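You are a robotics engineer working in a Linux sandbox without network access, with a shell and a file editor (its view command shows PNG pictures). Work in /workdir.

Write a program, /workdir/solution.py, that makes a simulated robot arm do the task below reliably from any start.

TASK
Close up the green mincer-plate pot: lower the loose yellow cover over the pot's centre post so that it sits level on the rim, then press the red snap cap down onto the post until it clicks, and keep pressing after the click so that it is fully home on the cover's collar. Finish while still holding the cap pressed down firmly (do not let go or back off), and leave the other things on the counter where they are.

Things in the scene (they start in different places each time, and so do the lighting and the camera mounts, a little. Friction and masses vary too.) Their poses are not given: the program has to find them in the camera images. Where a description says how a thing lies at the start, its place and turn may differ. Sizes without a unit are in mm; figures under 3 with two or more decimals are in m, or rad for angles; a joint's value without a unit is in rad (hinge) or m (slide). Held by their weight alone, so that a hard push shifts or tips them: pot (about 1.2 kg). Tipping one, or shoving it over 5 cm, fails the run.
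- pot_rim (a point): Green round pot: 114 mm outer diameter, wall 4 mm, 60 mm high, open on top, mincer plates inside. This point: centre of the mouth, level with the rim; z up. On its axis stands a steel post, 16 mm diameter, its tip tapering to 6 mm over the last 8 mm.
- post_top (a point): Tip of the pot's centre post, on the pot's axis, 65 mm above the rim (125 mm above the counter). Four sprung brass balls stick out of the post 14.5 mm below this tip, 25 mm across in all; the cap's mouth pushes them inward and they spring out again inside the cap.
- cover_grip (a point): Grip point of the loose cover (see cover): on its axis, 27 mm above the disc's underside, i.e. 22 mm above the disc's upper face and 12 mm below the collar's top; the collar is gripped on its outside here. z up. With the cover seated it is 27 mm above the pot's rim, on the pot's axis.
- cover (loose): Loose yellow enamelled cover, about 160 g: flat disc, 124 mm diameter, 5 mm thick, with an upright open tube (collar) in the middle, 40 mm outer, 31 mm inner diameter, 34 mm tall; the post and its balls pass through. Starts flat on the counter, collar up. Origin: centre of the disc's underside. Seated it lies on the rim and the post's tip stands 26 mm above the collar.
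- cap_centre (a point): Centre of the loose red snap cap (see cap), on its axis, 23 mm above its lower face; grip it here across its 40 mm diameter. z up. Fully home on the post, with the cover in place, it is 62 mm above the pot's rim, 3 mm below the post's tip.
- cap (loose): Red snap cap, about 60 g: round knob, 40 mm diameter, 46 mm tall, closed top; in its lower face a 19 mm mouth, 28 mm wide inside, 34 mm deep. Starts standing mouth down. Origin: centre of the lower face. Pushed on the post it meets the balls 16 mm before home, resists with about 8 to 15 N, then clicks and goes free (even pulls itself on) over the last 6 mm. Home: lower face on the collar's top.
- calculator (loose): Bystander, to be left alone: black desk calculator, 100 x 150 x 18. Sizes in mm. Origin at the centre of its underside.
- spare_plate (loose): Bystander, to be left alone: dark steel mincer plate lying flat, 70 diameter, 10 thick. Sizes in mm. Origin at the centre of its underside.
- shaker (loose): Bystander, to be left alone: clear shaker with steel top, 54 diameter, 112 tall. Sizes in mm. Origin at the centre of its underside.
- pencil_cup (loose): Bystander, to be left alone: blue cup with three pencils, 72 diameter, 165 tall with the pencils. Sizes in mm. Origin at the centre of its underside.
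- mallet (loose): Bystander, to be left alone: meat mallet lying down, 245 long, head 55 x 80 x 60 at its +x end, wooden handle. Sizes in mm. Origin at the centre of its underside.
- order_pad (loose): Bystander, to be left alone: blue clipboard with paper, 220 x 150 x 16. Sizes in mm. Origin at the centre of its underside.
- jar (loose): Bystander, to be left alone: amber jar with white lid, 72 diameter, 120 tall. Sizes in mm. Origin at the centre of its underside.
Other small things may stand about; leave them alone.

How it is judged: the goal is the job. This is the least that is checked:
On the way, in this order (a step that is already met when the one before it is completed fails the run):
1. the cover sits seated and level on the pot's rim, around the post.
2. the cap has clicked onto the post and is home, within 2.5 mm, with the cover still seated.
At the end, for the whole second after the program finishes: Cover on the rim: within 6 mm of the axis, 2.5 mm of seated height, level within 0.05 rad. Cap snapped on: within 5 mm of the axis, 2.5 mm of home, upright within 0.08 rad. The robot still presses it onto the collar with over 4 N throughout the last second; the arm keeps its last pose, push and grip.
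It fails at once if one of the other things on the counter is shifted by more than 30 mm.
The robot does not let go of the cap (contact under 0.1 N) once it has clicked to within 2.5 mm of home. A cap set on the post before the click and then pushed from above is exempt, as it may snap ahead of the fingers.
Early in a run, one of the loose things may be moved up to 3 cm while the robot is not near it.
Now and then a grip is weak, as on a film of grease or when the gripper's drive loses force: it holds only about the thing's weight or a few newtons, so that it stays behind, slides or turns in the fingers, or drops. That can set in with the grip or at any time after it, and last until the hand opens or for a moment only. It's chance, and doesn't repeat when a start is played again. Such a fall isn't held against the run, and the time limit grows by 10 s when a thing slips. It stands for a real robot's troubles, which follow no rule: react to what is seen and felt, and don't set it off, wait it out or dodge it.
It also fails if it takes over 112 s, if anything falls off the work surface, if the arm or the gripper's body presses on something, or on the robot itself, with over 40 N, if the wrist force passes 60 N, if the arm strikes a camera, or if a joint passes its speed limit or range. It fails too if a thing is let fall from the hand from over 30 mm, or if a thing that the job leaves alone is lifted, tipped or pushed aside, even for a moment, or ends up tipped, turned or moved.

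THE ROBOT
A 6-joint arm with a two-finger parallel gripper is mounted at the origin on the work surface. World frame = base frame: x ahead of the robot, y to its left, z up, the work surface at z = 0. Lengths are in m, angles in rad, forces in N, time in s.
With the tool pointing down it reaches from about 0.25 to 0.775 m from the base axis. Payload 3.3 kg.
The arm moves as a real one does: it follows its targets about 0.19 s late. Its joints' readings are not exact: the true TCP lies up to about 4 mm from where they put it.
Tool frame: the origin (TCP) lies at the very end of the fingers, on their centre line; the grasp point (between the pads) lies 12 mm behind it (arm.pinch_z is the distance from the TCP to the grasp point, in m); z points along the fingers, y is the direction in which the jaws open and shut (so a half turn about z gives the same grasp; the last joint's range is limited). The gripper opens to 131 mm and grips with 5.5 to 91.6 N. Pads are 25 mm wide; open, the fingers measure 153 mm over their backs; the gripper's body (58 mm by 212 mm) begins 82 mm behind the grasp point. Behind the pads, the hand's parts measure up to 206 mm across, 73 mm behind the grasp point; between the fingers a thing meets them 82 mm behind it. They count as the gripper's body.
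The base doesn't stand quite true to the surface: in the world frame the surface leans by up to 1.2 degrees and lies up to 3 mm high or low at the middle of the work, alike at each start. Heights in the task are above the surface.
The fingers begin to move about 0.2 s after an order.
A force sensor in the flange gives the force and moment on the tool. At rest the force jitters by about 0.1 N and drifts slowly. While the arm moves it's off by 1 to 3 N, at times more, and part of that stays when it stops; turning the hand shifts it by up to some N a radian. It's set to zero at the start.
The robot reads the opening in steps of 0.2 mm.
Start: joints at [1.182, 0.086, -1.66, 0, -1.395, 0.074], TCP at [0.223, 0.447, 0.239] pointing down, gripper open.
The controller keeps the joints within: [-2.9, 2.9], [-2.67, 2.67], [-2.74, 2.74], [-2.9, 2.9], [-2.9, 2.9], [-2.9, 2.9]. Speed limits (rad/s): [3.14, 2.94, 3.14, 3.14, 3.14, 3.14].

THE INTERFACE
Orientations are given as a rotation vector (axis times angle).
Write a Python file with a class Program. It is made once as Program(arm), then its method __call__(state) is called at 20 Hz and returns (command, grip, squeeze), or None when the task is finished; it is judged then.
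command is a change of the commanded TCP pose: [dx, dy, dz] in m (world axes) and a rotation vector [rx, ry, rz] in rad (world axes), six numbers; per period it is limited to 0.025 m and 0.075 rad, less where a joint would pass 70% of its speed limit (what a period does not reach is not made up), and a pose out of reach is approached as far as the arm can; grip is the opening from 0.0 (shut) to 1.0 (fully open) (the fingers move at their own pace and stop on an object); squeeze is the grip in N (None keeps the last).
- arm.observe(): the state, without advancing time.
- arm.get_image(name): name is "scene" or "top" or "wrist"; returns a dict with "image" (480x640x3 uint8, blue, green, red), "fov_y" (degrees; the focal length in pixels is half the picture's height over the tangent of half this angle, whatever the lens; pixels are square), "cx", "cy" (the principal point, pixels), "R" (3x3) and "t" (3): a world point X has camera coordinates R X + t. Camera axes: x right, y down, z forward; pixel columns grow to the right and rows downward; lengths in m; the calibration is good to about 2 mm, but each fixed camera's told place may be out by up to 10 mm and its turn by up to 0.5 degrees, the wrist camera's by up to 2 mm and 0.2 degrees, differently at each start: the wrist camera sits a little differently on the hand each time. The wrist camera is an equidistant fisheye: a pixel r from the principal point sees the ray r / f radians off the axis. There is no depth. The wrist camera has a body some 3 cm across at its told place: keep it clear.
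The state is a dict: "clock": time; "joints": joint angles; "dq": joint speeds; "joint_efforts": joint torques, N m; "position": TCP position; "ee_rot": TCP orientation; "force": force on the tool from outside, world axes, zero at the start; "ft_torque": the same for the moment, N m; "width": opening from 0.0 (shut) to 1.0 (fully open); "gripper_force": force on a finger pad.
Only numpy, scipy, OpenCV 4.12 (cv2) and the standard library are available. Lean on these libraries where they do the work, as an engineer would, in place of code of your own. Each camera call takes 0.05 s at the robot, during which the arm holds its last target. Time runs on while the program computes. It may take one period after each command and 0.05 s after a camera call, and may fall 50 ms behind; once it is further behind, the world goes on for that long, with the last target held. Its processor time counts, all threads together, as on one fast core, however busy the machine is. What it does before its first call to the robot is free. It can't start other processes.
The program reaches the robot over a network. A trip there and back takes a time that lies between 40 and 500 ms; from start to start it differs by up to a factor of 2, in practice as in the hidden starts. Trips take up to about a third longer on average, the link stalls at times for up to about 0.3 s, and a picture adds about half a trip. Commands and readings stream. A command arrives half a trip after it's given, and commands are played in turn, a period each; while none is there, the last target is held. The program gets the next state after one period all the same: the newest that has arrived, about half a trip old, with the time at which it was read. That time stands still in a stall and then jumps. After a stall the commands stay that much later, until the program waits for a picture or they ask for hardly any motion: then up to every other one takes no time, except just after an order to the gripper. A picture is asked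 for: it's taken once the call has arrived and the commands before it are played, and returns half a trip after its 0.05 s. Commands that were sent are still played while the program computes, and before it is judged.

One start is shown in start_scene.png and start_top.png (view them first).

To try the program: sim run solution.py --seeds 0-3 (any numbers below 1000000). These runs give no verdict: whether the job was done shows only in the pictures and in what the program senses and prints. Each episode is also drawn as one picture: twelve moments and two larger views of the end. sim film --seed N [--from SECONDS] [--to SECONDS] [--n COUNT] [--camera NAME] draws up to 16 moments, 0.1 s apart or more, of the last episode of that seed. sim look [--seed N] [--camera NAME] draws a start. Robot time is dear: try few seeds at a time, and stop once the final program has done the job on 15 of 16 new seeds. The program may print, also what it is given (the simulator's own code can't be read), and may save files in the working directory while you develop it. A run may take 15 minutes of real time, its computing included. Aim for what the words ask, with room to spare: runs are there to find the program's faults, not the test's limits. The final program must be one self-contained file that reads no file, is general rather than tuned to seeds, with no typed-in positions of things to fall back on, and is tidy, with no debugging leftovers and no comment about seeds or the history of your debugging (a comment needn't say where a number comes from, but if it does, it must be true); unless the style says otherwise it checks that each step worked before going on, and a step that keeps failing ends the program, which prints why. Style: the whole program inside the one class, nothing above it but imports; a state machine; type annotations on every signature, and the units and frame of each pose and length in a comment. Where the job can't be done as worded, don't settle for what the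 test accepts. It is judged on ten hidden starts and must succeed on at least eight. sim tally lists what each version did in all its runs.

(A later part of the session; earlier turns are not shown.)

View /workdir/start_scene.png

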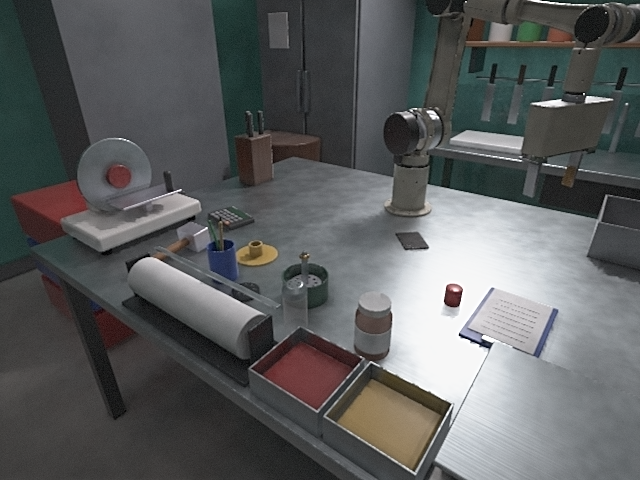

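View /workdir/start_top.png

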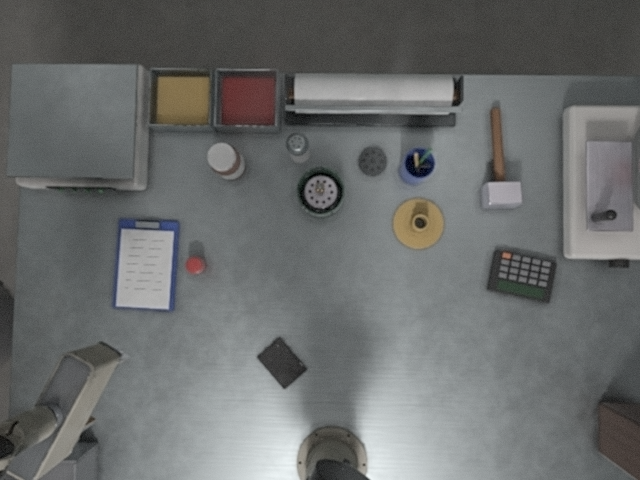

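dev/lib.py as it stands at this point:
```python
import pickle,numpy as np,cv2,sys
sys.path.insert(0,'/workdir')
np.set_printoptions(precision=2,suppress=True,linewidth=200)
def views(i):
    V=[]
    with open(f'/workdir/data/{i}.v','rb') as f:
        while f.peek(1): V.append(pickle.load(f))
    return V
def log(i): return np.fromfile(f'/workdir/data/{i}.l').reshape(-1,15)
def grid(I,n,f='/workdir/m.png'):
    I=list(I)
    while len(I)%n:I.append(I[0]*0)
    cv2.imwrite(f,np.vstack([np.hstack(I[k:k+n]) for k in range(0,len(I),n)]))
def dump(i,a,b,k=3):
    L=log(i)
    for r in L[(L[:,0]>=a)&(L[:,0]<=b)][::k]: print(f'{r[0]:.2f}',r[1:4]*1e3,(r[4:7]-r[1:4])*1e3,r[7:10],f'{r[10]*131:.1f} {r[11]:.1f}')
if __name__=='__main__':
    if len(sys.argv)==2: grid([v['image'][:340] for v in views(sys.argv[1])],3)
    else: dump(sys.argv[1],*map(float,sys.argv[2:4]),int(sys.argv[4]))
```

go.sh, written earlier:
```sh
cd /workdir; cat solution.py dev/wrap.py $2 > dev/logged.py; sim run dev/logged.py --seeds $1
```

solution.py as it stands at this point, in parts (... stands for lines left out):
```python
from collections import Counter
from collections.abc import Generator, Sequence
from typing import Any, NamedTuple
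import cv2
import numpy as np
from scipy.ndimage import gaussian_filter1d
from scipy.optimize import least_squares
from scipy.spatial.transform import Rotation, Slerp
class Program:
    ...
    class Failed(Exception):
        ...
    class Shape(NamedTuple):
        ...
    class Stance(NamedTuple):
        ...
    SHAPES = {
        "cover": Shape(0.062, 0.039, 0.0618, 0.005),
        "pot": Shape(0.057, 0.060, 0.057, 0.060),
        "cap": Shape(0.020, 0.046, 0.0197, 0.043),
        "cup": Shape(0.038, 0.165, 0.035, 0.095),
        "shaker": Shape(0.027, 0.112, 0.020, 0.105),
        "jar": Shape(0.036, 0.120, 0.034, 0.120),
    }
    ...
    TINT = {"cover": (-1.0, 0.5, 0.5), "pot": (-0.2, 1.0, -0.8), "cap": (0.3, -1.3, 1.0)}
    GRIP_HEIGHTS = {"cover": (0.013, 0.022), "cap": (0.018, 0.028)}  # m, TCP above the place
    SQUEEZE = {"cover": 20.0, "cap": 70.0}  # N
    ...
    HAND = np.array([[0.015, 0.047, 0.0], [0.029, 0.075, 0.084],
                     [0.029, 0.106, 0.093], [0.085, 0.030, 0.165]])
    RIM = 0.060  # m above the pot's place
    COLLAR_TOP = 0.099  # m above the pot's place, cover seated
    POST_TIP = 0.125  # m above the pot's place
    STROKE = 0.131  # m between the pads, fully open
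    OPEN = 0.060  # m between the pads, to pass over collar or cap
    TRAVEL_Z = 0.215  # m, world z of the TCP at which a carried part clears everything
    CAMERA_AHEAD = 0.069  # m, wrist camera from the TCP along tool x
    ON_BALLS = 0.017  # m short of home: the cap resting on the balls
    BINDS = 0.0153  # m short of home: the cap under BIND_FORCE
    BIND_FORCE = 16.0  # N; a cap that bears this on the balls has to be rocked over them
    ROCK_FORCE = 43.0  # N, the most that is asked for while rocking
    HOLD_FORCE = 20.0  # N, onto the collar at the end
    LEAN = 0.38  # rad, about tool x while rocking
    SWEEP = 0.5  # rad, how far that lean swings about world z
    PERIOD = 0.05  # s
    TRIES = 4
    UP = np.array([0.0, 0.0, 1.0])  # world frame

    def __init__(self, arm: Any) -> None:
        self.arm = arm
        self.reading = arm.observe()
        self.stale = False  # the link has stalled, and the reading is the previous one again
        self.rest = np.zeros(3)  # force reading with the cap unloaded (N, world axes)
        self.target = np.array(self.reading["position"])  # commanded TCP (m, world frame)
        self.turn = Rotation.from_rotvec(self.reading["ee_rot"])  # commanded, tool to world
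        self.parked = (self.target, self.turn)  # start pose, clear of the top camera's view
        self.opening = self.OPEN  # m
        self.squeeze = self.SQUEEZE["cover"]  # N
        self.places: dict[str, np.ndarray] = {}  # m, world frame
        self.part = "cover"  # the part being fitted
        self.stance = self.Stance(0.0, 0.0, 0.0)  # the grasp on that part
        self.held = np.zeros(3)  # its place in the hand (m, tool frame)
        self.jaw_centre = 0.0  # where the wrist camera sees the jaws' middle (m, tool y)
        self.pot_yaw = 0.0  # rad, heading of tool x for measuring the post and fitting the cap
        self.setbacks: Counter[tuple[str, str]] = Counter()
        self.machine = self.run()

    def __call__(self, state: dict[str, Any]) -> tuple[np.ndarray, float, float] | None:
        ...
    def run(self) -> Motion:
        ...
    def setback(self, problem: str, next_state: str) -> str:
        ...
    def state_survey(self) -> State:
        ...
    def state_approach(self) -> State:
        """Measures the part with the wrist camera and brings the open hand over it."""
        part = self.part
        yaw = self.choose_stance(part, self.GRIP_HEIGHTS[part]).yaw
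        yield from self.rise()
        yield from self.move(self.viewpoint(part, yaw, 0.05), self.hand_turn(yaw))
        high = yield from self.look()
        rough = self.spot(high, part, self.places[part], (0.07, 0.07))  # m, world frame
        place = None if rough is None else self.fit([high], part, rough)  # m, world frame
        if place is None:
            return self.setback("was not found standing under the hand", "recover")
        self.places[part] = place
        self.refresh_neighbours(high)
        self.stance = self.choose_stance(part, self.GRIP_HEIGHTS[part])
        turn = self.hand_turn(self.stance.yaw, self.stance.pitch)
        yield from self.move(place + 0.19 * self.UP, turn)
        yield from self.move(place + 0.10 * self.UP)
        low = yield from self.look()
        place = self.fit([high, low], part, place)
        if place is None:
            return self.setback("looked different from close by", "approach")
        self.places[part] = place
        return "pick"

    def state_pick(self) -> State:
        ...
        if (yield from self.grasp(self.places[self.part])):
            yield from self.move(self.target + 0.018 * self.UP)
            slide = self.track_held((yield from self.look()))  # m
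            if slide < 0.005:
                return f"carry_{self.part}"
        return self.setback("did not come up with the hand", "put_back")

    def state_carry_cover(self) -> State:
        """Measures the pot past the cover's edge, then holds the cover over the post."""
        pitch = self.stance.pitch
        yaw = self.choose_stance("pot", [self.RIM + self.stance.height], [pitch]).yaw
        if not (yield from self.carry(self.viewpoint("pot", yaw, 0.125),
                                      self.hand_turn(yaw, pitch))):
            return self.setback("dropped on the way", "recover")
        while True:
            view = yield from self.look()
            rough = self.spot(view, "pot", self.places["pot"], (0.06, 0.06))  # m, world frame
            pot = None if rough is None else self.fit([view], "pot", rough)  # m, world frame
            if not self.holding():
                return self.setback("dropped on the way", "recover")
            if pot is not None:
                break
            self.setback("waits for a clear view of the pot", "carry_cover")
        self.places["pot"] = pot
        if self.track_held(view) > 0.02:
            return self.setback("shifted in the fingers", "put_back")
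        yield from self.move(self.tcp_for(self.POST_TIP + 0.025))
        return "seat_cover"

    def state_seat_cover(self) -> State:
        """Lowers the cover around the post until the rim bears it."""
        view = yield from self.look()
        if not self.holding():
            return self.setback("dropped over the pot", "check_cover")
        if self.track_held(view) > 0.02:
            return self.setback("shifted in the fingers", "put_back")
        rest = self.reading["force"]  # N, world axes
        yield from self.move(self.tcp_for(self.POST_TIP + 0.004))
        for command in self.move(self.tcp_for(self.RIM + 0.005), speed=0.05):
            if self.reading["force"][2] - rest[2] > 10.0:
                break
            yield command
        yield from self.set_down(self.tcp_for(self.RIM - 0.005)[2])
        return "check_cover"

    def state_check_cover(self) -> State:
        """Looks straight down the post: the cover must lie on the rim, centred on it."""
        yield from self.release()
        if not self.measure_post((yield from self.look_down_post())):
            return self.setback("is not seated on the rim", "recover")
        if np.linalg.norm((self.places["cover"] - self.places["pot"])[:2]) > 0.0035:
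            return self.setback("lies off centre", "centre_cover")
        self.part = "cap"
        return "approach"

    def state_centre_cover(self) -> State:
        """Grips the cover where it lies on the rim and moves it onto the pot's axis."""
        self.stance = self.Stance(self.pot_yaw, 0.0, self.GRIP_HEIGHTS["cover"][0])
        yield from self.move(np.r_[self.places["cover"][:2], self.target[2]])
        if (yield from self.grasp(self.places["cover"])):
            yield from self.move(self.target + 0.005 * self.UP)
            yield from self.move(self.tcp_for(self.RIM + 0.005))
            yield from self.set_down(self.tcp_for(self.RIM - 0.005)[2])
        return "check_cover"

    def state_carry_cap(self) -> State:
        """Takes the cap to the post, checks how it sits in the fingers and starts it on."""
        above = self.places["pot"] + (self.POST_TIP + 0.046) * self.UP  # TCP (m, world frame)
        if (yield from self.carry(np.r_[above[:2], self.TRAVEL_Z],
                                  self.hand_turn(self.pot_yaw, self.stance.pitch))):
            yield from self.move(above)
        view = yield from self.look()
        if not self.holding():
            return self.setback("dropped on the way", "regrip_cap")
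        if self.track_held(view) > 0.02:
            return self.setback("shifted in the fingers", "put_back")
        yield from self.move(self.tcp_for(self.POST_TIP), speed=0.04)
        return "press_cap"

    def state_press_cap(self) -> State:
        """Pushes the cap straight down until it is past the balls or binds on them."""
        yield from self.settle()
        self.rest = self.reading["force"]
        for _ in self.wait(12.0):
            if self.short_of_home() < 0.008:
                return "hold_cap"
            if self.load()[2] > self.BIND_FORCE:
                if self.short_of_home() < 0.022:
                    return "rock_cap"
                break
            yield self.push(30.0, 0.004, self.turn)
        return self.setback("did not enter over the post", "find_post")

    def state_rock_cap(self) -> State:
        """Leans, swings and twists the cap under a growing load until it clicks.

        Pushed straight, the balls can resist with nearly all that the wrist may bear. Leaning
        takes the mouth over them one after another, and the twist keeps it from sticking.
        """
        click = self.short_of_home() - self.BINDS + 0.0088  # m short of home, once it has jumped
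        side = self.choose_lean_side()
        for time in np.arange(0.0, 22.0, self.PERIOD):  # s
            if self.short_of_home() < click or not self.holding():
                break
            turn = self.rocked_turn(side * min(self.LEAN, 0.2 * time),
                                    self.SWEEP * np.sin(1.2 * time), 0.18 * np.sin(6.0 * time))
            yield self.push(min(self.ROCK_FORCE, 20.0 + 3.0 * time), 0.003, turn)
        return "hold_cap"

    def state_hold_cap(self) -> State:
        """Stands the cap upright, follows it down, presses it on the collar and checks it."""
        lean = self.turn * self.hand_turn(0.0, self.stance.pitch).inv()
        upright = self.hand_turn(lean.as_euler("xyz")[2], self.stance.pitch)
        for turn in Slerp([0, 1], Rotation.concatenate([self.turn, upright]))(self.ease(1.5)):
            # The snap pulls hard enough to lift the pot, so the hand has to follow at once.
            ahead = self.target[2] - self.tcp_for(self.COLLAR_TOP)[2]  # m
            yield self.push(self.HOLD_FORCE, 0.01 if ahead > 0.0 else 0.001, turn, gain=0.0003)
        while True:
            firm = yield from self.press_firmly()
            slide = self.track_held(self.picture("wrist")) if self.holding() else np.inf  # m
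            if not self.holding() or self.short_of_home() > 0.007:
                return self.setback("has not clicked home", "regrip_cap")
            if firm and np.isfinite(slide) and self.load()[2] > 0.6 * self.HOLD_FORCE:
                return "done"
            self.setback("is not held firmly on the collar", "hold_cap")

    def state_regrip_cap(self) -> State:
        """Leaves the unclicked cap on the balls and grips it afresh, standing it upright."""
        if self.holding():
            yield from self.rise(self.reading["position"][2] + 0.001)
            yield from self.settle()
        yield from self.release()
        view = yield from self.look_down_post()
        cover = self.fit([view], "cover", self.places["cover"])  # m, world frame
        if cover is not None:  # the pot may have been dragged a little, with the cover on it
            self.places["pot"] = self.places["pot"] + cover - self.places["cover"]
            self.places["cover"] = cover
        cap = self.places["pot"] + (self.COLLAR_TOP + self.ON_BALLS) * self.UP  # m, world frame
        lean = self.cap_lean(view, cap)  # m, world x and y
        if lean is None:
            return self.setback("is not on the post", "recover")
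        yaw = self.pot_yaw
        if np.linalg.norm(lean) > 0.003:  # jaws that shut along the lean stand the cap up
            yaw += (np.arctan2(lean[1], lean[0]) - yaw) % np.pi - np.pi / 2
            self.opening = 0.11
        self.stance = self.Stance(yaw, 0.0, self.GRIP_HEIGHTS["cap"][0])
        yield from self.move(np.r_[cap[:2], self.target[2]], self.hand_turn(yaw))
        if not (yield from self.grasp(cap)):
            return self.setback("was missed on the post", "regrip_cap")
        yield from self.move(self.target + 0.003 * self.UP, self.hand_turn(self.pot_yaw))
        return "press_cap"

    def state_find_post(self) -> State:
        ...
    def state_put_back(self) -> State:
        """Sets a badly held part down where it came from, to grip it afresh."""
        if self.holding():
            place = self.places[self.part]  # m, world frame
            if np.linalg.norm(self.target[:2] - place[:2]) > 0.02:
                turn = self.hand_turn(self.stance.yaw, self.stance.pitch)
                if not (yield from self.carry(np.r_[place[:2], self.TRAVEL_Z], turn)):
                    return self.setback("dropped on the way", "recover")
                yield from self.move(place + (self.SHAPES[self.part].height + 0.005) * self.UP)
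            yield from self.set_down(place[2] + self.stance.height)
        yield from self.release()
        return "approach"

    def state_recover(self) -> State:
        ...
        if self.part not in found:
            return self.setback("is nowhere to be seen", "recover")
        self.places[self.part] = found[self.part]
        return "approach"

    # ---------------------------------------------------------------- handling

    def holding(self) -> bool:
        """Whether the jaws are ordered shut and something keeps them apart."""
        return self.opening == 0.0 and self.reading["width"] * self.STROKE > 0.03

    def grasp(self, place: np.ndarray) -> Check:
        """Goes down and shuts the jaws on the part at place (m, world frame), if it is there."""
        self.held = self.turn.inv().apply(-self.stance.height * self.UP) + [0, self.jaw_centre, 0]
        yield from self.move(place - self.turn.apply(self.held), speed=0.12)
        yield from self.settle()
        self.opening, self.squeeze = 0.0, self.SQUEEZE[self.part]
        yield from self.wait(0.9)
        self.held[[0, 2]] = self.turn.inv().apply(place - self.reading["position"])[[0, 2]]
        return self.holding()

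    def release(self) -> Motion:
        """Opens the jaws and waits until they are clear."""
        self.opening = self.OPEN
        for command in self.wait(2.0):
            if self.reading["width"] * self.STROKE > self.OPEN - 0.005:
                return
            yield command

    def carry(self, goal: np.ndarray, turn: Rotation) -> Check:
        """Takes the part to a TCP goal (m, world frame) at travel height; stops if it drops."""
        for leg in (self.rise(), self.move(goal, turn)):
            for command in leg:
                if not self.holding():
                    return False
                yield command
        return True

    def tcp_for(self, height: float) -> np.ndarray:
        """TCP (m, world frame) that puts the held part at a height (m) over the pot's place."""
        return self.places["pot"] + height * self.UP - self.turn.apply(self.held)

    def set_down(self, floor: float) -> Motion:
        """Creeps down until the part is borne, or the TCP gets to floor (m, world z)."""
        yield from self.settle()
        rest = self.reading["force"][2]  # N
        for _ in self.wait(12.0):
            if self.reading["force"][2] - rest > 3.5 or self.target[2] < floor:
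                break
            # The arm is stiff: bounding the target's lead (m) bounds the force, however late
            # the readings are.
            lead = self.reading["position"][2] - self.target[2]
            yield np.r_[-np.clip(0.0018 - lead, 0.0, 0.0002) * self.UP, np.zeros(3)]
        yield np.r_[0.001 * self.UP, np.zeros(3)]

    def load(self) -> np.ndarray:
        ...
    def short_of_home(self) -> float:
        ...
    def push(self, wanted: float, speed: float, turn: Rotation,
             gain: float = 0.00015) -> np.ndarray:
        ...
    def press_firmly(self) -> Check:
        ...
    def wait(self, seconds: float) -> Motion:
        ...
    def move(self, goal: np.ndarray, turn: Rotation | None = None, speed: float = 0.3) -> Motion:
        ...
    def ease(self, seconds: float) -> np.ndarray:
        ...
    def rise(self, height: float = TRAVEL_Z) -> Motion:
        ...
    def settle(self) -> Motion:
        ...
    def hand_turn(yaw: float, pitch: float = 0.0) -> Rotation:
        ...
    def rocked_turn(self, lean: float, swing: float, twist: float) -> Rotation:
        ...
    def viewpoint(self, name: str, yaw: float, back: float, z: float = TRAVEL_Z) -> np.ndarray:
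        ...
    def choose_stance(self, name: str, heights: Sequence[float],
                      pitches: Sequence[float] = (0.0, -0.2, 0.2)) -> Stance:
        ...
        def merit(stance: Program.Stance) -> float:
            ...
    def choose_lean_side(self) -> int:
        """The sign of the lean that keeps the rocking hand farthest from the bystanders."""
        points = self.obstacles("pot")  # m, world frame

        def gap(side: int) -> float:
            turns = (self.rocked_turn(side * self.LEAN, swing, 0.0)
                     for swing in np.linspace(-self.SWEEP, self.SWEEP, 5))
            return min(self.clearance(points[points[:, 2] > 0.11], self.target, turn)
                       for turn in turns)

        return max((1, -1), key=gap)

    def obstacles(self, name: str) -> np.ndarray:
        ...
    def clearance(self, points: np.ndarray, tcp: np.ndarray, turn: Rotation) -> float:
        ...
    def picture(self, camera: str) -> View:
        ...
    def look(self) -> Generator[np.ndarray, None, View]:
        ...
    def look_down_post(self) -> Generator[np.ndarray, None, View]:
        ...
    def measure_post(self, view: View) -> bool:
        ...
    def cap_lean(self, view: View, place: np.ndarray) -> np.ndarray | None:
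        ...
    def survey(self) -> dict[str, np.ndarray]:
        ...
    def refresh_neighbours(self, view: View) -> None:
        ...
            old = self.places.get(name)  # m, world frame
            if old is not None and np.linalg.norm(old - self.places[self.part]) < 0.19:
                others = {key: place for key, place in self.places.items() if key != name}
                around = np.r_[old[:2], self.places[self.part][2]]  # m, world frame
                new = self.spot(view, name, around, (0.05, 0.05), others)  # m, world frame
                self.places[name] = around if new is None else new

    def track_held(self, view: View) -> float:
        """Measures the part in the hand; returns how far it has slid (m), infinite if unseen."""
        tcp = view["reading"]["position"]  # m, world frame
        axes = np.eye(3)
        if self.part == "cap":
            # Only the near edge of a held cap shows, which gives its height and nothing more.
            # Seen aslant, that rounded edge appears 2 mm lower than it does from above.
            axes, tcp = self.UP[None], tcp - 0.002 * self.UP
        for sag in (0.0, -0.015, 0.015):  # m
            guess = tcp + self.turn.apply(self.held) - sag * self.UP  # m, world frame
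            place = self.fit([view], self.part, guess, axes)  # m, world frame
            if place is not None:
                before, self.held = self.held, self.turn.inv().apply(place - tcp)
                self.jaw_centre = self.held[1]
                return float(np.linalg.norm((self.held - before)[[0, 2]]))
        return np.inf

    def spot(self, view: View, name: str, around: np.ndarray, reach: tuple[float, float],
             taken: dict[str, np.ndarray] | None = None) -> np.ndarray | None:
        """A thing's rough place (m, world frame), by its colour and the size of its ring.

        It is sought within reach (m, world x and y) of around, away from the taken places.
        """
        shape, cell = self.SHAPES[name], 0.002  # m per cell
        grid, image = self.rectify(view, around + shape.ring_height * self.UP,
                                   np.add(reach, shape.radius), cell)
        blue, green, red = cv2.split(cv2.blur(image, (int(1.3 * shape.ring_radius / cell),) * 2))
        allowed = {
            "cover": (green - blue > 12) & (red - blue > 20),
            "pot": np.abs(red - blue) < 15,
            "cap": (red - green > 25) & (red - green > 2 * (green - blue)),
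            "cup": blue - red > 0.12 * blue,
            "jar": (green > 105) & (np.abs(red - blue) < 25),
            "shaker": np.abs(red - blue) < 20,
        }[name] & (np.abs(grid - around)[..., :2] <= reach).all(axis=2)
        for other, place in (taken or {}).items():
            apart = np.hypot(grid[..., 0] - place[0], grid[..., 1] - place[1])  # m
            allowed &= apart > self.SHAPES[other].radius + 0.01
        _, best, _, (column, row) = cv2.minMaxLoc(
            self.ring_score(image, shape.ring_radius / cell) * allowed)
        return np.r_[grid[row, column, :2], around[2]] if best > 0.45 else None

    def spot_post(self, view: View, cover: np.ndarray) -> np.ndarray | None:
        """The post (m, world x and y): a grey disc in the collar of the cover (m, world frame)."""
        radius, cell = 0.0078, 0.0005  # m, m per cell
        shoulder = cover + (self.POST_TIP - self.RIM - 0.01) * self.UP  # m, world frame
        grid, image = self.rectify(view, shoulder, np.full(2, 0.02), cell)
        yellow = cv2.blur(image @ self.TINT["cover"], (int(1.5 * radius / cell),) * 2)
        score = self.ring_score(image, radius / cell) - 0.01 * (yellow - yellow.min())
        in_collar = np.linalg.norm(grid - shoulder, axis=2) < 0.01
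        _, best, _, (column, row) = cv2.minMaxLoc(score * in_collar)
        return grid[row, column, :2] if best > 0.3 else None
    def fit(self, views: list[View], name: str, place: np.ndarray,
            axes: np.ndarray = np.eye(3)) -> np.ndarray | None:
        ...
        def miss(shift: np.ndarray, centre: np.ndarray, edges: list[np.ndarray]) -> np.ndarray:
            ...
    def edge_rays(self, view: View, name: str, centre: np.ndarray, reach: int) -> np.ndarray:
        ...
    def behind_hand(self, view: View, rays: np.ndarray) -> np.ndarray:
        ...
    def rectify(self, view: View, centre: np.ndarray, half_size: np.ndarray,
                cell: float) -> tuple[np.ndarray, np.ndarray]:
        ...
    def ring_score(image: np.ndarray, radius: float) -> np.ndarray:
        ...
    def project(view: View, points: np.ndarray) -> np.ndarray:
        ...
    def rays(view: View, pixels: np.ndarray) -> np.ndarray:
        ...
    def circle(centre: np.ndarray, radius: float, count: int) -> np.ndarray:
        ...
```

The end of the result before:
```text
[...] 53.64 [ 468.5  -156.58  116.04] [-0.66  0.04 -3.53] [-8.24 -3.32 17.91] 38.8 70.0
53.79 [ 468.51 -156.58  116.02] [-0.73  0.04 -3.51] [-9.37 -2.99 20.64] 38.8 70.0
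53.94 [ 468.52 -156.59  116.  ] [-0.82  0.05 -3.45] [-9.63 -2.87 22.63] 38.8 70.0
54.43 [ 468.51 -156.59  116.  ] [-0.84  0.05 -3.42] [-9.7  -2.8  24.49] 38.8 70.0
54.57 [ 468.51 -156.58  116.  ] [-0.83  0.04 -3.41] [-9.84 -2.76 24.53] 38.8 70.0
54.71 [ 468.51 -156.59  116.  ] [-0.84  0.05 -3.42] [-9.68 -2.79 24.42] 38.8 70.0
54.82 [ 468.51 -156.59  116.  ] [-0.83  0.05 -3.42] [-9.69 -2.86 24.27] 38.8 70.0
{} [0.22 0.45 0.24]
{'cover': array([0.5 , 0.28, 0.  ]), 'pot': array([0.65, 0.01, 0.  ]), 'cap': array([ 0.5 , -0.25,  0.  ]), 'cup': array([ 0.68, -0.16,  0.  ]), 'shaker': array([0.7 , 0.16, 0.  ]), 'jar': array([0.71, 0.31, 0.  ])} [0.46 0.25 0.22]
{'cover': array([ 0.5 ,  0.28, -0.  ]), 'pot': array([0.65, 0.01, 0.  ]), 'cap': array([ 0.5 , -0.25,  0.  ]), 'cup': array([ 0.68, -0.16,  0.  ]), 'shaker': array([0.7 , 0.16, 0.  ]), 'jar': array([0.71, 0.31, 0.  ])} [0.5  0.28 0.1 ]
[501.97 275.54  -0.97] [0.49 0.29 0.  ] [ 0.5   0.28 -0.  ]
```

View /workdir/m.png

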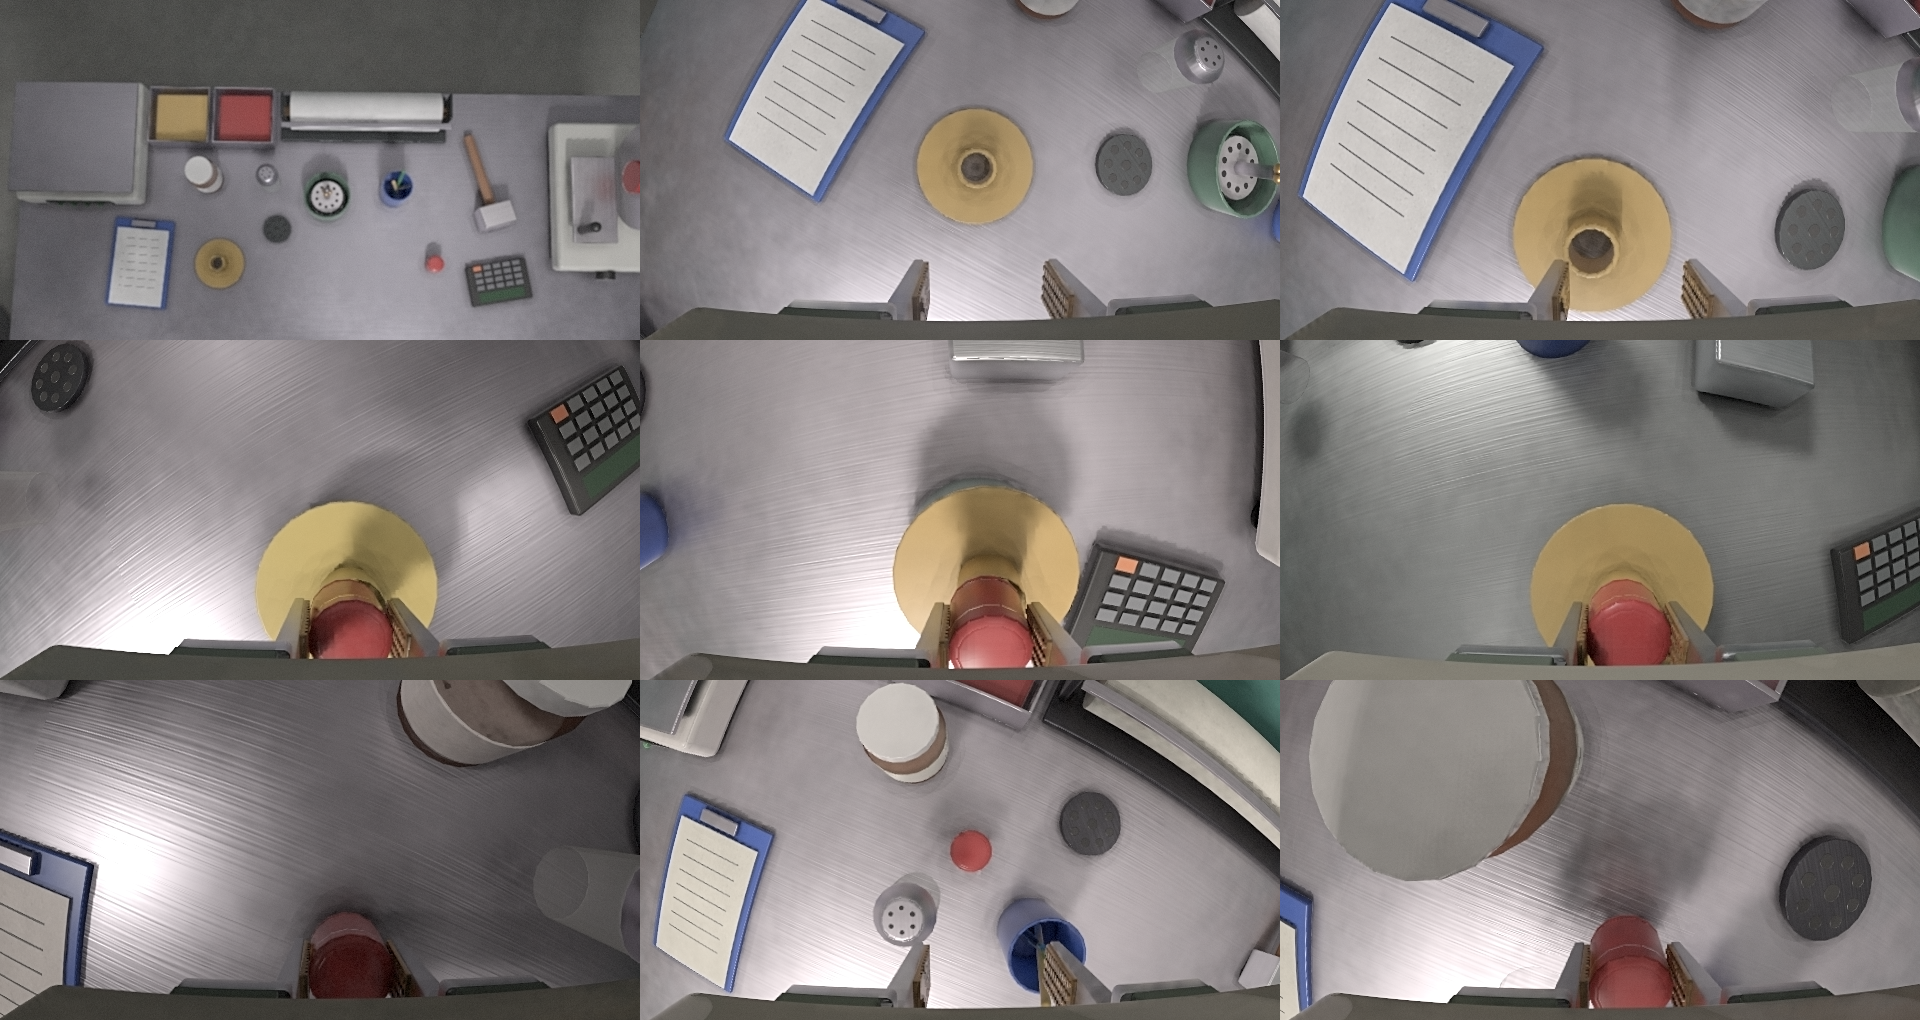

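```bash
cd /workdir; cat > dev/t4.py <<'E'
from lib import *
from solution import *
import time
P=Program.__new__(Program)
def tc(v,jaw,p0):
    r=v['reading'];R=Rotation.from_rotvec(r['ee_rot'])
    tint=cv2.GaussianBlur(np.log(v['image']+10)@np.float32(P.TINT['cap']),(0,0),.7)
    dep,pit=np.meshgrid(np.arange(.004,.058,.001),p0+np.arange(-.4,.41,.01))
    up=np.dstack([-np.sin(pit),0*pit,-np.cos(pit)])[:,:,None];fw=np.dstack([np.cos(pit),0*pit,-np.sin(pit)])[:,:,None]
    a=np.linspace(-.8,.6,11)[:,None];out=np.cos(a)*fw+np.sin(a)*[0,1,0]
    o=np.array([0,jaw,-.012])-dep[...,None,None]*up
    S=lambda h,rad:cv2.remap(tint,P.project(v,r['position']+(o+h*up+rad*out)@R.as_matrix().T).reshape(-1,11,2),None,1).mean(1).reshape(dep.shape)
    f=[np.maximum(S(h,.0187)-S(h,.0207),0) for h in(0,.043)]
    sc=np.sqrt(f[0]*f[1]);i=np.unravel_index(sc.argmax(),sc.shape)
    return f'depth {dep[i]*1e3-12:.0f} pitch {pit[i]:.2f} sc {sc[i]:.2f} ({f[0][i]:.2f},{f[1][i]:.2f}) 2nd {(sc*((abs(dep-dep[i])>.008)|(abs(pit-pit[i])>.12))).max():.2f}'
for i in (8557773556,8557954182,8557934038,8557937759,6911099702,6911106299,6483943321,7366895066,7366911523,7366796663):
    V=views(i);print(i)
    for k,v in enumerate(V):
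        v['image']=v['image'].astype(np.float32)
        if k==3:
            r=v['reading'];jaw=Rotation.from_rotvec(r['ee_rot']).inv().apply(P.fit([v],'cover',r['position']-[0,0,.013])-r['position'])[1]
        if v['part']=='cap' and .25<v['reading']['width']<.33: t=time.time();print('  ',k,tc(v,jaw,.2*(i==7366911523)),f'{time.time()-t:.3f}')
    if i<8e9:
        r=v['reading'];R=Rotation.from_rotvec(r['ee_rot']);c=P.fit([v],'cover',v['places']['cover']);m=r['position']+R.apply([.003*(i==7366911523),jaw,.018]);Z=Rotation.from_euler('z',-R.as_euler('xyz')[2])
        print('   cover-cap (heading frame)',Z.apply(c-m)*1e3,'before',Z.apply(v['places']['cover']-v['places']['pot'])[:2]*1e3,'cover moved',Z.apply(c-v['places']['cover'])*1e3)
E
python3 dev/t4.py
```

```text
8557773556
   9 depth 20 pitch -0.01 sc 0.23 (0.18,0.30) 2nd 0.11 0.021
   10 depth 20 pitch -0.01 sc 0.22 (0.12,0.39) 2nd 0.11 0.018
   11 depth 20 pitch -0.01 sc 0.25 (0.16,0.39) 2nd 0.11 0.017
8557954182
   9 depth 21 pitch -0.01 sc 0.21 (0.16,0.27) 2nd 0.09 0.018
   10 depth 21 pitch 0.00 sc 0.16 (0.10,0.26) 2nd 0.09 0.017
   11 depth 21 pitch -0.01 sc 0.17 (0.11,0.25) 2nd 0.09 0.017
8557934038
   9 depth 19 pitch -0.02 sc 0.25 (0.20,0.31) 2nd 0.10 0.017
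   10 depth 20 pitch -0.01 sc 0.22 (0.16,0.29) 2nd 0.09 0.016
   11 depth 20 pitch -0.02 sc 0.23 (0.19,0.28) 2nd 0.10 0.016
8557937759
   9 depth 20 pitch -0.03 sc 0.25 (0.25,0.25) 2nd 0.11 0.016
   10 depth 21 pitch -0.01 sc 0.20 (0.19,0.21) 2nd 0.10 0.016
   11 depth 20 pitch -0.03 sc 0.22 (0.23,0.21) 2nd 0.11 0.016
6911099702
   9 depth 19 pitch -0.02 sc 0.25 (0.20,0.32) 2nd 0.09 0.017
   10 depth 20 pitch -0.02 sc 0.21 (0.16,0.29) 2nd 0.09 0.016
   11 depth 20 pitch -0.03 sc 0.23 (0.19,0.28) 2nd 0.10 0.016
   cover-cap (heading frame) [  0.46  -4.39 -38.86] before [ 0.5  -0.02] cover moved [ 0.46 -3.92  1.02]
6911106299
   9 depth 20 pitch -0.03 sc 0.25 (0.25,0.25) 2nd 0.11 0.016
   10 depth 21 pitch -0.01 sc 0.20 (0.19,0.21) 2nd 0.10 0.016
   11 depth 20 pitch -0.03 sc 0.22 (0.23,0.20) 2nd 0.11 0.016
   cover-cap (heading frame) [  1.36  -4.49 -38.62] before [ 0.4 -0.3] cover moved [ 1.3  -3.67  0.83]
6483943321
   9 depth 21 pitch -0.01 sc 0.20 (0.16,0.26) 2nd 0.09 0.017
   10 depth 21 pitch 0.00 sc 0.16 (0.10,0.25) 2nd 0.09 0.016
   11 depth 20 pitch -0.01 sc 0.17 (0.11,0.24) 2nd 0.09 0.016
   cover-cap (heading frame) [  0.09  -6.01 -38.69] before [-0.46  0.2 ] cover moved [ 0.31 -5.73  0.72]
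7366895066
   9 depth 29 pitch 0.03 sc 0.21 (0.15,0.30) 2nd 0.18 0.016
   12 depth 20 pitch 0.01 sc 0.23 (0.19,0.26) 2nd 0.12 0.016
   13 depth 19 pitch 0.00 sc 0.22 (0.11,0.41) 2nd 0.11 0.017
   14 depth 19 pitch -0.02 sc 0.24 (0.14,0.41) 2nd 0.10 0.016
   15 depth 19 pitch -0.02 sc 0.24 (0.14,0.41) 2nd 0.10 0.018
   cover-cap (heading frame) [ -0.65  -4.28 -40.43] before [-0.68  0.18] cover moved [ 0.34 -4.9   0.56]
7366911523
   9 depth 13 pitch 0.16 sc 0.21 (0.31,0.15) 2nd 0.11 0.016
   10 depth 13 pitch 0.16 sc 0.25 (0.22,0.28) 2nd 0.08 0.016
   11 depth 13 pitch 0.16 sc 0.26 (0.26,0.26) 2nd 0.08 0.016
   12 depth 13 pitch 0.16 sc 0.26 (0.26,0.25) 2nd 0.08 0.018
   cover-cap (heading frame) [  0.34  -3.4  -37.87] before [-0.57  0.43] cover moved [ 0.72 -4.16  2.02]
7366796663
   9 depth 20 pitch -0.03 sc 0.28 (0.27,0.29) 2nd 0.14 0.016
   10 depth 21 pitch -0.02 sc 0.24 (0.22,0.26) 2nd 0.12 0.016
   11 depth 20 pitch -0.04 sc 0.25 (0.26,0.24) 2nd 0.12 0.016
   12 depth 20 pitch -0.04 sc 0.25 (0.26,0.25) 2nd 0.12 0.016
   cover-cap (heading frame) [ -2.14  -2.17 -38.95] before [-1.57  0.22] cover moved [-0.92 -2.48  0.97]
```

```bash
cd /workdir; cat > dev/ed.py <<'E'
s=open('/workdir/solution.py').read()
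def between(a,b,new):
    global s
    i=s.index(a);j=s.index(b,i);s=s[:i]+new+s[j:]
def rep(a,b):
    global s
    assert s.count(a)==1,(s.count(a),a);s=s.replace(a,b)
def save(): open('/workdir/solution.py','w').write(s)
E
cat > dev/edit2.py <<'E'
from ed import *
rep('''    TRAVEL_Z =''','''    SHUT = 0.030  # m between the pads; jaws that lose their part still pass around the post
    TRAVEL_Z =''')
rep('''    PERIOD = 0.05''','''    COVER_DRAG = 0.003  # m; righting the leaned cap drags the cover about so far to the lean's side
    PERIOD = 0.05''')
rep('''        self.setbacks: Counter''','''        self.lean_side = 1  # sign of the lean while rocking
        self.setbacks: Counter''')
between('        yield from self.move(place + 0.10 * self.UP)','    def state_carry_cover','''        yield from self.move(place + 0.065 * self.UP)
        low = yield from self.look()
        near = self.fit([low], part, place)  # m, world frame
        both = self.fit([high, low], part, place)  # m, world frame
        if near is None or both is None or np.linalg.norm((near - place)[:2]) > 0.006:
            return self.setback("is no longer where it was seen", "approach")
        self.places[part] = both
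        return "pick"

    def state_pick(self) -> State:
        """Grips the part, lifts it a little and checks that it came along."""
        if (yield from self.grasp(self.places[self.part])):
            yield from self.move(self.target + 0.018 * self.UP)
            slide = self.track_held((yield from self.look()))  # m
            if slide < 0.005 and self.gripping():
                return f"carry_{self.part}"
        return self.setback("was not gripped securely", "put_back")

''')
rep('''        self.places["pot"] = pot
        if self.track_held(view) > 0.02:
            return self.setback("shifted in the fingers", "put_back")
        yield from self.move(self.tcp_for(self.POST_TIP + 0.025))
''','''        self.places["pot"] = pot
        self.lean_side = self.choose_lean_side()
        if self.track_held(view) > 0.02:
            return self.setback("shifted in the fingers", "put_back")
        above = self.tcp_for(self.POST_TIP + 0.025)  # m, world frame
        if not (yield from self.carry(np.r_[above[:2], self.TRAVEL_Z], self.turn)):
            return self.setback("dropped on the way", "check_cover")
        yield from self.move(above)
''')
rep('''            yield command
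        yield from self.set_down(self.tcp_for(self.RIM - 0.005)[2])
''','''            yield command
        yield from self.set_cover_down()
''')
rep('''            yield from self.move(self.tcp_for(self.RIM + 0.005))
            yield from self.set_down(self.tcp_for(self.RIM - 0.005)[2])
''','''            yield from self.set_cover_down()
''')
rep('''        if np.linalg.norm((self.places["cover"] - self.places["pot"])[:2]) > 0.0035:
''','''        error = self.places["cover"] - self.places["pot"] - self.cover_allowance()  # m, world axes
        if np.linalg.norm(error[:2]) > 0.0025:
''')
rep('''            yield from self.move(above)
        view = yield from self.look()
        if not self.holding():
            return self.setback("dropped on the way", "regrip_cap")
        if self.track_held(view) > 0.02:
            return self.setback("shifted in the fingers", "put_back")
        yield from self.move(self.tcp_for(self.POST_TIP), speed=0.04)
''','''            yield from self.while_held(self.move(above))
        view = yield from self.look()
        if not self.holding():
            return self.setback("dropped on the way", "regrip_cap")
        if self.track_held(view) > 0.025:
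            return self.setback("shifted in the fingers", "put_back")
        yield from self.move(self.target, self.hand_turn(self.pot_yaw, self.stance.pitch))
        yield from self.while_held(self.move(self.tcp_for(self.POST_TIP), speed=0.04))
''')
rep('''            if self.short_of_home() < 0.008:
''','''            on_balls = self.short_of_home() < self.ON_BALLS or self.load()[2] > 5.0
            deep_enough = self.held[2] < max(self.GRIP_HEIGHTS["cap"]) + 0.003
            if not self.holding() or on_balls and not (self.gripping() and deep_enough):
                return self.setback("is held too poorly to be pressed", "regrip_cap")
            if self.short_of_home() < 0.008:
''')
rep("        side = self.choose_lean_side()\n        for time","        for time")
rep("click or not self.holding()","click or not self.gripping()")
rep("rocked_turn(side * min(","rocked_turn(self.lean_side * min(")
between('        for turn in Slerp','    def state_regrip_cap','''        for turn in Slerp([0, 1], Rotation.concatenate([self.turn, upright]))(self.ease(1.5)):
            # The snap pulls hard enough to lift the pot, so the hand has to follow at once.
            self.snap_felt |= bool(self.load()[2] < -6.0)
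            ahead = self.target[2] - self.tcp_for(self.COLLAR_TOP)[2]  # m
            yield self.push(self.HOLD_FORCE, 0.01 if ahead > 0.0 else 0.001, turn, gain=0.0003)
        firm = yield from self.press_firmly()
        pitch = self.stance.pitch  # rad
        seen = self.holding() and np.isfinite(self.track_held(self.picture("wrist")))
        if not (self.snap_felt or seen and self.short_of_home() < 0.006):
            return self.setback("has not clicked home", "regrip_cap")
        if self.stance.pitch != pitch:
            return self.setback("has turned in the fingers", "hold_cap")
        if not firm or self.load()[2] < 0.6 * self.HOLD_FORCE:
            return self.setback("is home but not pressed firmly", "hold_cap")
        return "done"

''')
rep('''        self.rest = np.zeros(3)''','''        self.snap_felt = False  # the cap has pulled itself on, and must not be let go
        self.rest = np.zeros(3)''')
between('    def holding','    def release','''    def holding(self) -> bool:
        """Whether the jaws are ordered shut and something keeps them apart."""
        gap = self.reading["width"] * self.STROKE  # m
        return self.opening == self.SHUT and gap > self.SHUT + 0.005

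    def gripping(self) -> bool:
        """Whether the jaws hold something with about the force that was ordered."""
        return self.holding() and self.reading["gripper_force"] > 0.5 * self.squeeze

    def grasp(self, place: np.ndarray) -> Check:
        """Goes down and shuts the jaws on the part at place (m, world frame), if it is there."""
        self.held = self.place_in_hand(self.stance.height, self.stance.pitch)
        yield from self.move(place - self.turn.apply(self.held), speed=0.12)
        yield from self.settle()
        self.opening, self.squeeze = self.SHUT, self.SQUEEZE[self.part]
        yield from self.wait(0.8)
        for command in self.wait(1.0):
            if self.gripping():
                return True
            yield command
        return False

    def place_in_hand(self, height: float | np.ndarray, pitch: float | np.ndarray) -> np.ndarray:
        """Place (m, tool frame) of a part gripped at a height (m) and pitch (rad), as in Stance."""
        depth = height + self.arm.pinch_z  # m from the grasp point along the part's axis
        return np.stack(np.broadcast_arrays(depth * np.sin(pitch), self.jaw_centre,
                                            depth * np.cos(pitch) - self.arm.pinch_z), axis=-1)

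''')
between('        for leg in (self.rise()','    def tcp_for','''        return ((yield from self.while_held(self.rise()))
                and (yield from self.while_held(self.move(goal, turn))))

    def while_held(self, motion: Motion) -> Check:
        """Plays a motion for as long as the part is in the hand; tells whether it stayed."""
        for command in motion:
            if not self.holding():
                return False
            yield command
        return True

''')
between('    def set_down','        rest = self.reading["force"][2]','''    def cover_allowance(self) -> np.ndarray:
        """Offset (m, world axes) at which the cover is laid, to be centred once the cap is on."""
        left = np.array([-np.sin(self.pot_yaw), np.cos(self.pot_yaw), 0.0])  # world axes
        return self.lean_side * self.COVER_DRAG * left

    def set_cover_down(self) -> Motion:
        """Creeps down the last few millimetres until the rim bears the cover."""
        goal = self.tcp_for(self.RIM - 0.005) + self.cover_allowance()  # m, world frame
        yield from self.move(np.r_[goal[:2], self.target[2]])
        yield from self.settle()
''')
rep("self.target[2] < floor:","self.target[2] < goal[2]:")
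rep('''                yield from self.move(place + (self.SHAPES[self.part].height + 0.005) * self.UP)
            yield from self.set_down(place[2] + self.stance.height)
''','''                yield from self.move(place + self.SHAPES[self.part].height * self.UP)
            self.squeeze = 7.0  # a part that hangs low slides back instead of being rammed
            yield from self.wait(0.3)
            yield from self.while_held(self.move(place + self.stance.height * self.UP, speed=0.02))
            yield from self.settle()
''')
rep('''        points = self.obstacles("pot")  # m, world frame
''','''        points = self.obstacles("pot")  # m, world frame
        tcp = self.places["pot"] + self.POST_TIP * self.UP  # m, world frame
''')
rep('''            return min(self.clearance(points[points[:, 2] > 0.11], self.target, turn)
                       for turn in turns)
''','''            return min(self.clearance(points, tcp, turn) for turn in turns)
''')
between('    def track_held','    def spot(','''    def track_held(self, view: View) -> float:
        """Measures the part in the hand; returns how far it has moved (m), infinite if unseen."""
        held = self.track_cover(view) if self.part == "cover" else self.track_cap(view)
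        if held is None:
            return np.inf
        before, self.held, self.jaw_centre = self.held, held, held[1]  # m, tool frame
        return float(np.linalg.norm((held - before)[[0, 2]]))

    def track_cover(self, view: View) -> np.ndarray | None:
        """The held cover's place (m, tool frame)."""
        tcp = view["reading"]["position"]  # m, world frame
        place = self.fit([view], "cover", tcp + self.turn.apply(self.held))  # m, world frame
        return None if place is None else self.turn.inv().apply(place - tcp)

    def track_cap(self, view: View) -> np.ndarray | None:
        """The held cap's place (m, tool frame); a turn in the fingers goes into the stance.

        Only the near edges of its two faces show, so every slide and turn is tried against them.
        """
        shape, reading = self.SHAPES["cap"], view["reading"]
        to_world = Rotation.from_rotvec(reading["ee_rot"]).as_matrix()
        tint = np.log(view["image"] + 10) @ np.float32(self.TINT["cap"])
        tint = cv2.GaussianBlur(tint, (0, 0), 0.7)
        heights, turns = np.mgrid[-0.008:0.046:0.001, -0.3:0.31:0.02].reshape(2, -1, 1)  # m, rad
        pitches = self.stance.pitch + turns  # rad
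        arc = np.linspace(-0.8, 0.6, 11)  # rad around the cap, from the camera's side
        outward = np.stack(np.broadcast_arrays(np.cos(arc) * np.cos(pitches), np.sin(arc),
                                               -np.cos(arc) * np.sin(pitches)), axis=-1)

        def shade(rise: float, radius: float) -> np.ndarray:
            points = self.place_in_hand(heights - rise, pitches) + radius * outward  # m, tool frame
            pixels = self.project(view, reading["position"] + points @ to_world.T)
            return cv2.remap(tint, pixels, None, cv2.INTER_LINEAR).mean(axis=1)

        # Seen aslant, both edges appear 2 mm lower than they are.
        lower, upper = (np.maximum(shade(rise - 0.002, shape.ring_radius - 0.001)
                                   - shade(rise - 0.002, shape.ring_radius + 0.001), 0.0)
                        for rise in (0.0, shape.ring_height))
        score = np.sqrt(lower * upper)
        best = score.argmax()
        if score[best] < 0.08:
            return None
        if abs(turns[best, 0]) > 0.07:
            self.stance = self.stance._replace(pitch=pitches[best, 0])
        return self.place_in_hand(heights[best, 0], self.stance.pitch)

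''')
save()
E
python3 dev/edit2.py && bash dev/go.sh 4 | grep -v -e ' fit '; bash dev/go.sh 8-10 | grep -v -e ' fit ' -e 'gf 20'; bash dev/go.sh 14 | grep -v -e ' fit ' -e 'gf 20'
```

```text
seed 4: ran (61.89 s, 0.33 s of it while the program computed)
  peaks (forces smoothed over 0.04 s; joint_speed as a share of its limit): {'wrist_N': 37.62, 'joint_speed': 0.41}
  printed:
    LOG 7753934626
      stance cover [0.507 0.    0.013] gap 105
      stance cover [0.502 0.    0.013] gap 104
    5.9 s: the cover is no longer where it was seen.
      stance cover [0.502 0.    0.013] gap 104
      stance cover [0.534 0.    0.013] gap 110
      14.6 held [ 0.4  1.2 12.7] slide 0.5 gf 20.0 short -80.5 [ 0.4  2.7 -1.8]
      stance pot [-0.586  0.     0.073] gap 50
      18.1 held [ 0.5  1.2 12.6] slide 0.1 gf 20.0 short 104.7 [ 2.2  6.4 -1.5]
      20.7 held [ 0.7  1.2 12.4] slide 0.3 gf 20.0 short 51.7 [ 2.   6.1 -1.7]
      post-pot, post-cover (array([2.4, 0. ]), array([2. , 3.5]))
      stance cap [-0.467  0.     0.018] gap 72
      stance cap [-0.467  0.     0.018] gap 65
      38.2 held [ 0.   1.2 19. ] slide 1.0 gf 70.3 short -83.7 [ 1.6  5.1 -1.2]
      42.5 held [ 0.   1.2 19. ] slide 0.0 gf 70.3 short 53.7 [0.  4.4 0.7]
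      rock at 48.4 bind 14.1 took 5.7
      58.7 held [ 0.   1.2 18. ] slide 1.0 gf 70.3 short 0.5 [-2.1  5.6 16.2]
    Done: the cover is seated and the cap is held pressed home.
      END force 17.0..17.4 short 0.4 dragged [-0.3  0.3] cap-cover [ 2.   4.7 38.5]
seed 4 drawn, picture: /workdir/pics/film_24_4.png
1 run
seed 8: ran (54.79 s, 0.38 s of it while the program computed)
  peaks (forces smoothed over 0.04 s; joint_speed as a share of its limit): {'wrist_N': 37.09, 'joint_speed': 0.42}
  printed:
    LOG 7821545402
      stance cover [-0.467  0.     0.013] gap 90
      stance cover [-0.441  0.     0.013] gap 83
      stance pot [0.019 0.    0.073] gap 136
      post-pot, post-cover (array([0.7, 0.2]), array([0.5, 4. ]))
      stance cap [0.047 0.    0.018] gap 35
      stance cap [0.053 0.    0.018] gap 39
      33.8 held [ 0.   0.6 18. ] slide 0.0 gf 70.0 short -78.8 [-2.6  5.2 -0.8]
      37.4 held [ 0.   0.6 18. ] slide 0.0 gf 70.0 short 54.4 [-2.7  5.8 -0.5]
      rock at 42.6 bind 15.3 took 5.5
      51.7 held [ 0.   0.6 18. ] slide 0.0 gf 70.0 short 0.5 [-7.7  6.7 17.6]
    Done: the cover is seated and the cap is held pressed home.
      END force 17.6..18.0 short 0.5 dragged [0.3 0.6] cap-cover [ 1.3  5.5 38.3]
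seed 9: ran (59.7 s, 0.37 s of it while the program computed)
  peaks (forces smoothed over 0.04 s; joint_speed as a share of its limit): {'wrist_N': 37.55, 'joint_speed': 0.41}
  printed:
    LOG 7821566893
      stance cover [0.602 0.    0.013] gap 135
      stance cover [0.651 0.    0.013] gap 159
      stance pot [-0.758  0.     0.073] gap 244
      post-pot, post-cover (array([ 0.7, -0.9]), array([-1., -3.]))
      stance cap [-0.623  0.     0.018] gap 18
      stance cap [-0.634  0.     0.018] gap 18
      34.7 held [ 0.  2. 17.] slide 1.0 gf 70.0 short -76.2 [-4.4 -1.8 -1.8]
      39.4 held [ 0.  2. 18.] slide 1.0 gf 70.0 short 54.4 [-4.3 -2.  -0.9]
      rock at 44.7 bind 16.0 took 7.4
      56.5 held [ 0.  2. 17.] slide 1.0 gf 70.0 short 2.3 [-7.   1.  19.2]
    Done: the cover is seated and the cap is held pressed home.
      END force 20.2..20.6 short 2.3 dragged [0.4 0.2] cap-cover [-0.3 -1.6 41.1]
seed 10: ran (58.66 s, 0.38 s of it while the program computed)
  peaks (forces smoothed over 0.04 s; joint_speed as a share of its limit): {'wrist_N': 40.16, 'joint_speed': 0.41}
  printed:
    LOG 7821744082
      stance cover [0.316 0.    0.013] gap 185
      stance cover [0.31  0.    0.013] gap 189
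      stance pot [-0.136  0.     0.073] gap 50
      post-pot, post-cover (array([ 0.6, -0.3]), array([-0.5, -3.5]))
      stance cap [0.575 0.    0.018] gap 28
      stance cap [0.49  0.    0.018] gap 36
      33.5 held [ 0.  -0.2 16. ] slide 2.0 gf 70.0 short -75.7 [-0.2  1.  -0.7]
      37.6 held [ 0.  -0.2 17. ] slide 1.0 gf 70.0 short 55.4 [1.9 1.8 0.2]
      rock at 42.7 bind 16.7 took 7.5
      55.4 held [ 0.  -0.2 16. ] slide 1.0 gf 70.0 short 3.1 [-2.3  2.8 19.4]
    Done: the cover is seated and the cap is held pressed home.
      END force 19.3..19.7 short 3.1 dragged [ 0.8 -0.2] cap-cover [-0.6 -5.  41.6]
seed 8 drawn, picture: /workdir/pics/film_27_8.png
seed 9 drawn, picture: /workdir/pics/film_27_9.png
seed 10 drawn, picture: /workdir/pics/film_27_10.png
3 run
seed 14: ran (70.8 s, 0.36 s of it while the program computed)
  peaks (forces smoothed over 0.04 s; joint_speed as a share of its limit): {'wrist_N': 46.42, 'joint_speed': 0.42}
  printed:
    LOG 7889416875
      stance cover [-0.605  0.     0.013] gap 232
      stance cover [-0.62   0.     0.013] gap 239
      stance pot [0.302 0.    0.073] gap 55
      post-pot, post-cover (array([ 3. , -4.2]), array([ 3.5, -7. ]))
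    28.1 s: the cover lies off centre.
      post-pot, post-cover (array([ 0.9, -0.5]), array([ 1. , -3.5]))
      stance cap [0.809 0.    0.018] gap 5
      stance cap [0.702 0.    0.018] gap 16
      47.7 held [ 0.   1.6 16. ] slide 2.0 gf 70.0 short -77.6 [ 0.2 -0.1 -1.1]
      51.2 held [ 0.   1.6 17. ] slide 1.0 gf 70.0 short 55.4 [-0.9  0.3 -1.5]
      rock at 56.7 bind 17.7 took 7.5
      67.5 held [ 0.   1.6 16. ] slide 1.0 gf 70.0 short 4.1 [-5.7  0.5 21. ]
    Done: the cover is seated and the cap is held pressed home.
      END force 17.6..18.0 short 4.2 dragged [ 0.8 -1.6] cap-cover [-3.6  2.8 42.5]
seed 14 drawn, picture: /workdir/pics/film_28_14.png
1 run
```

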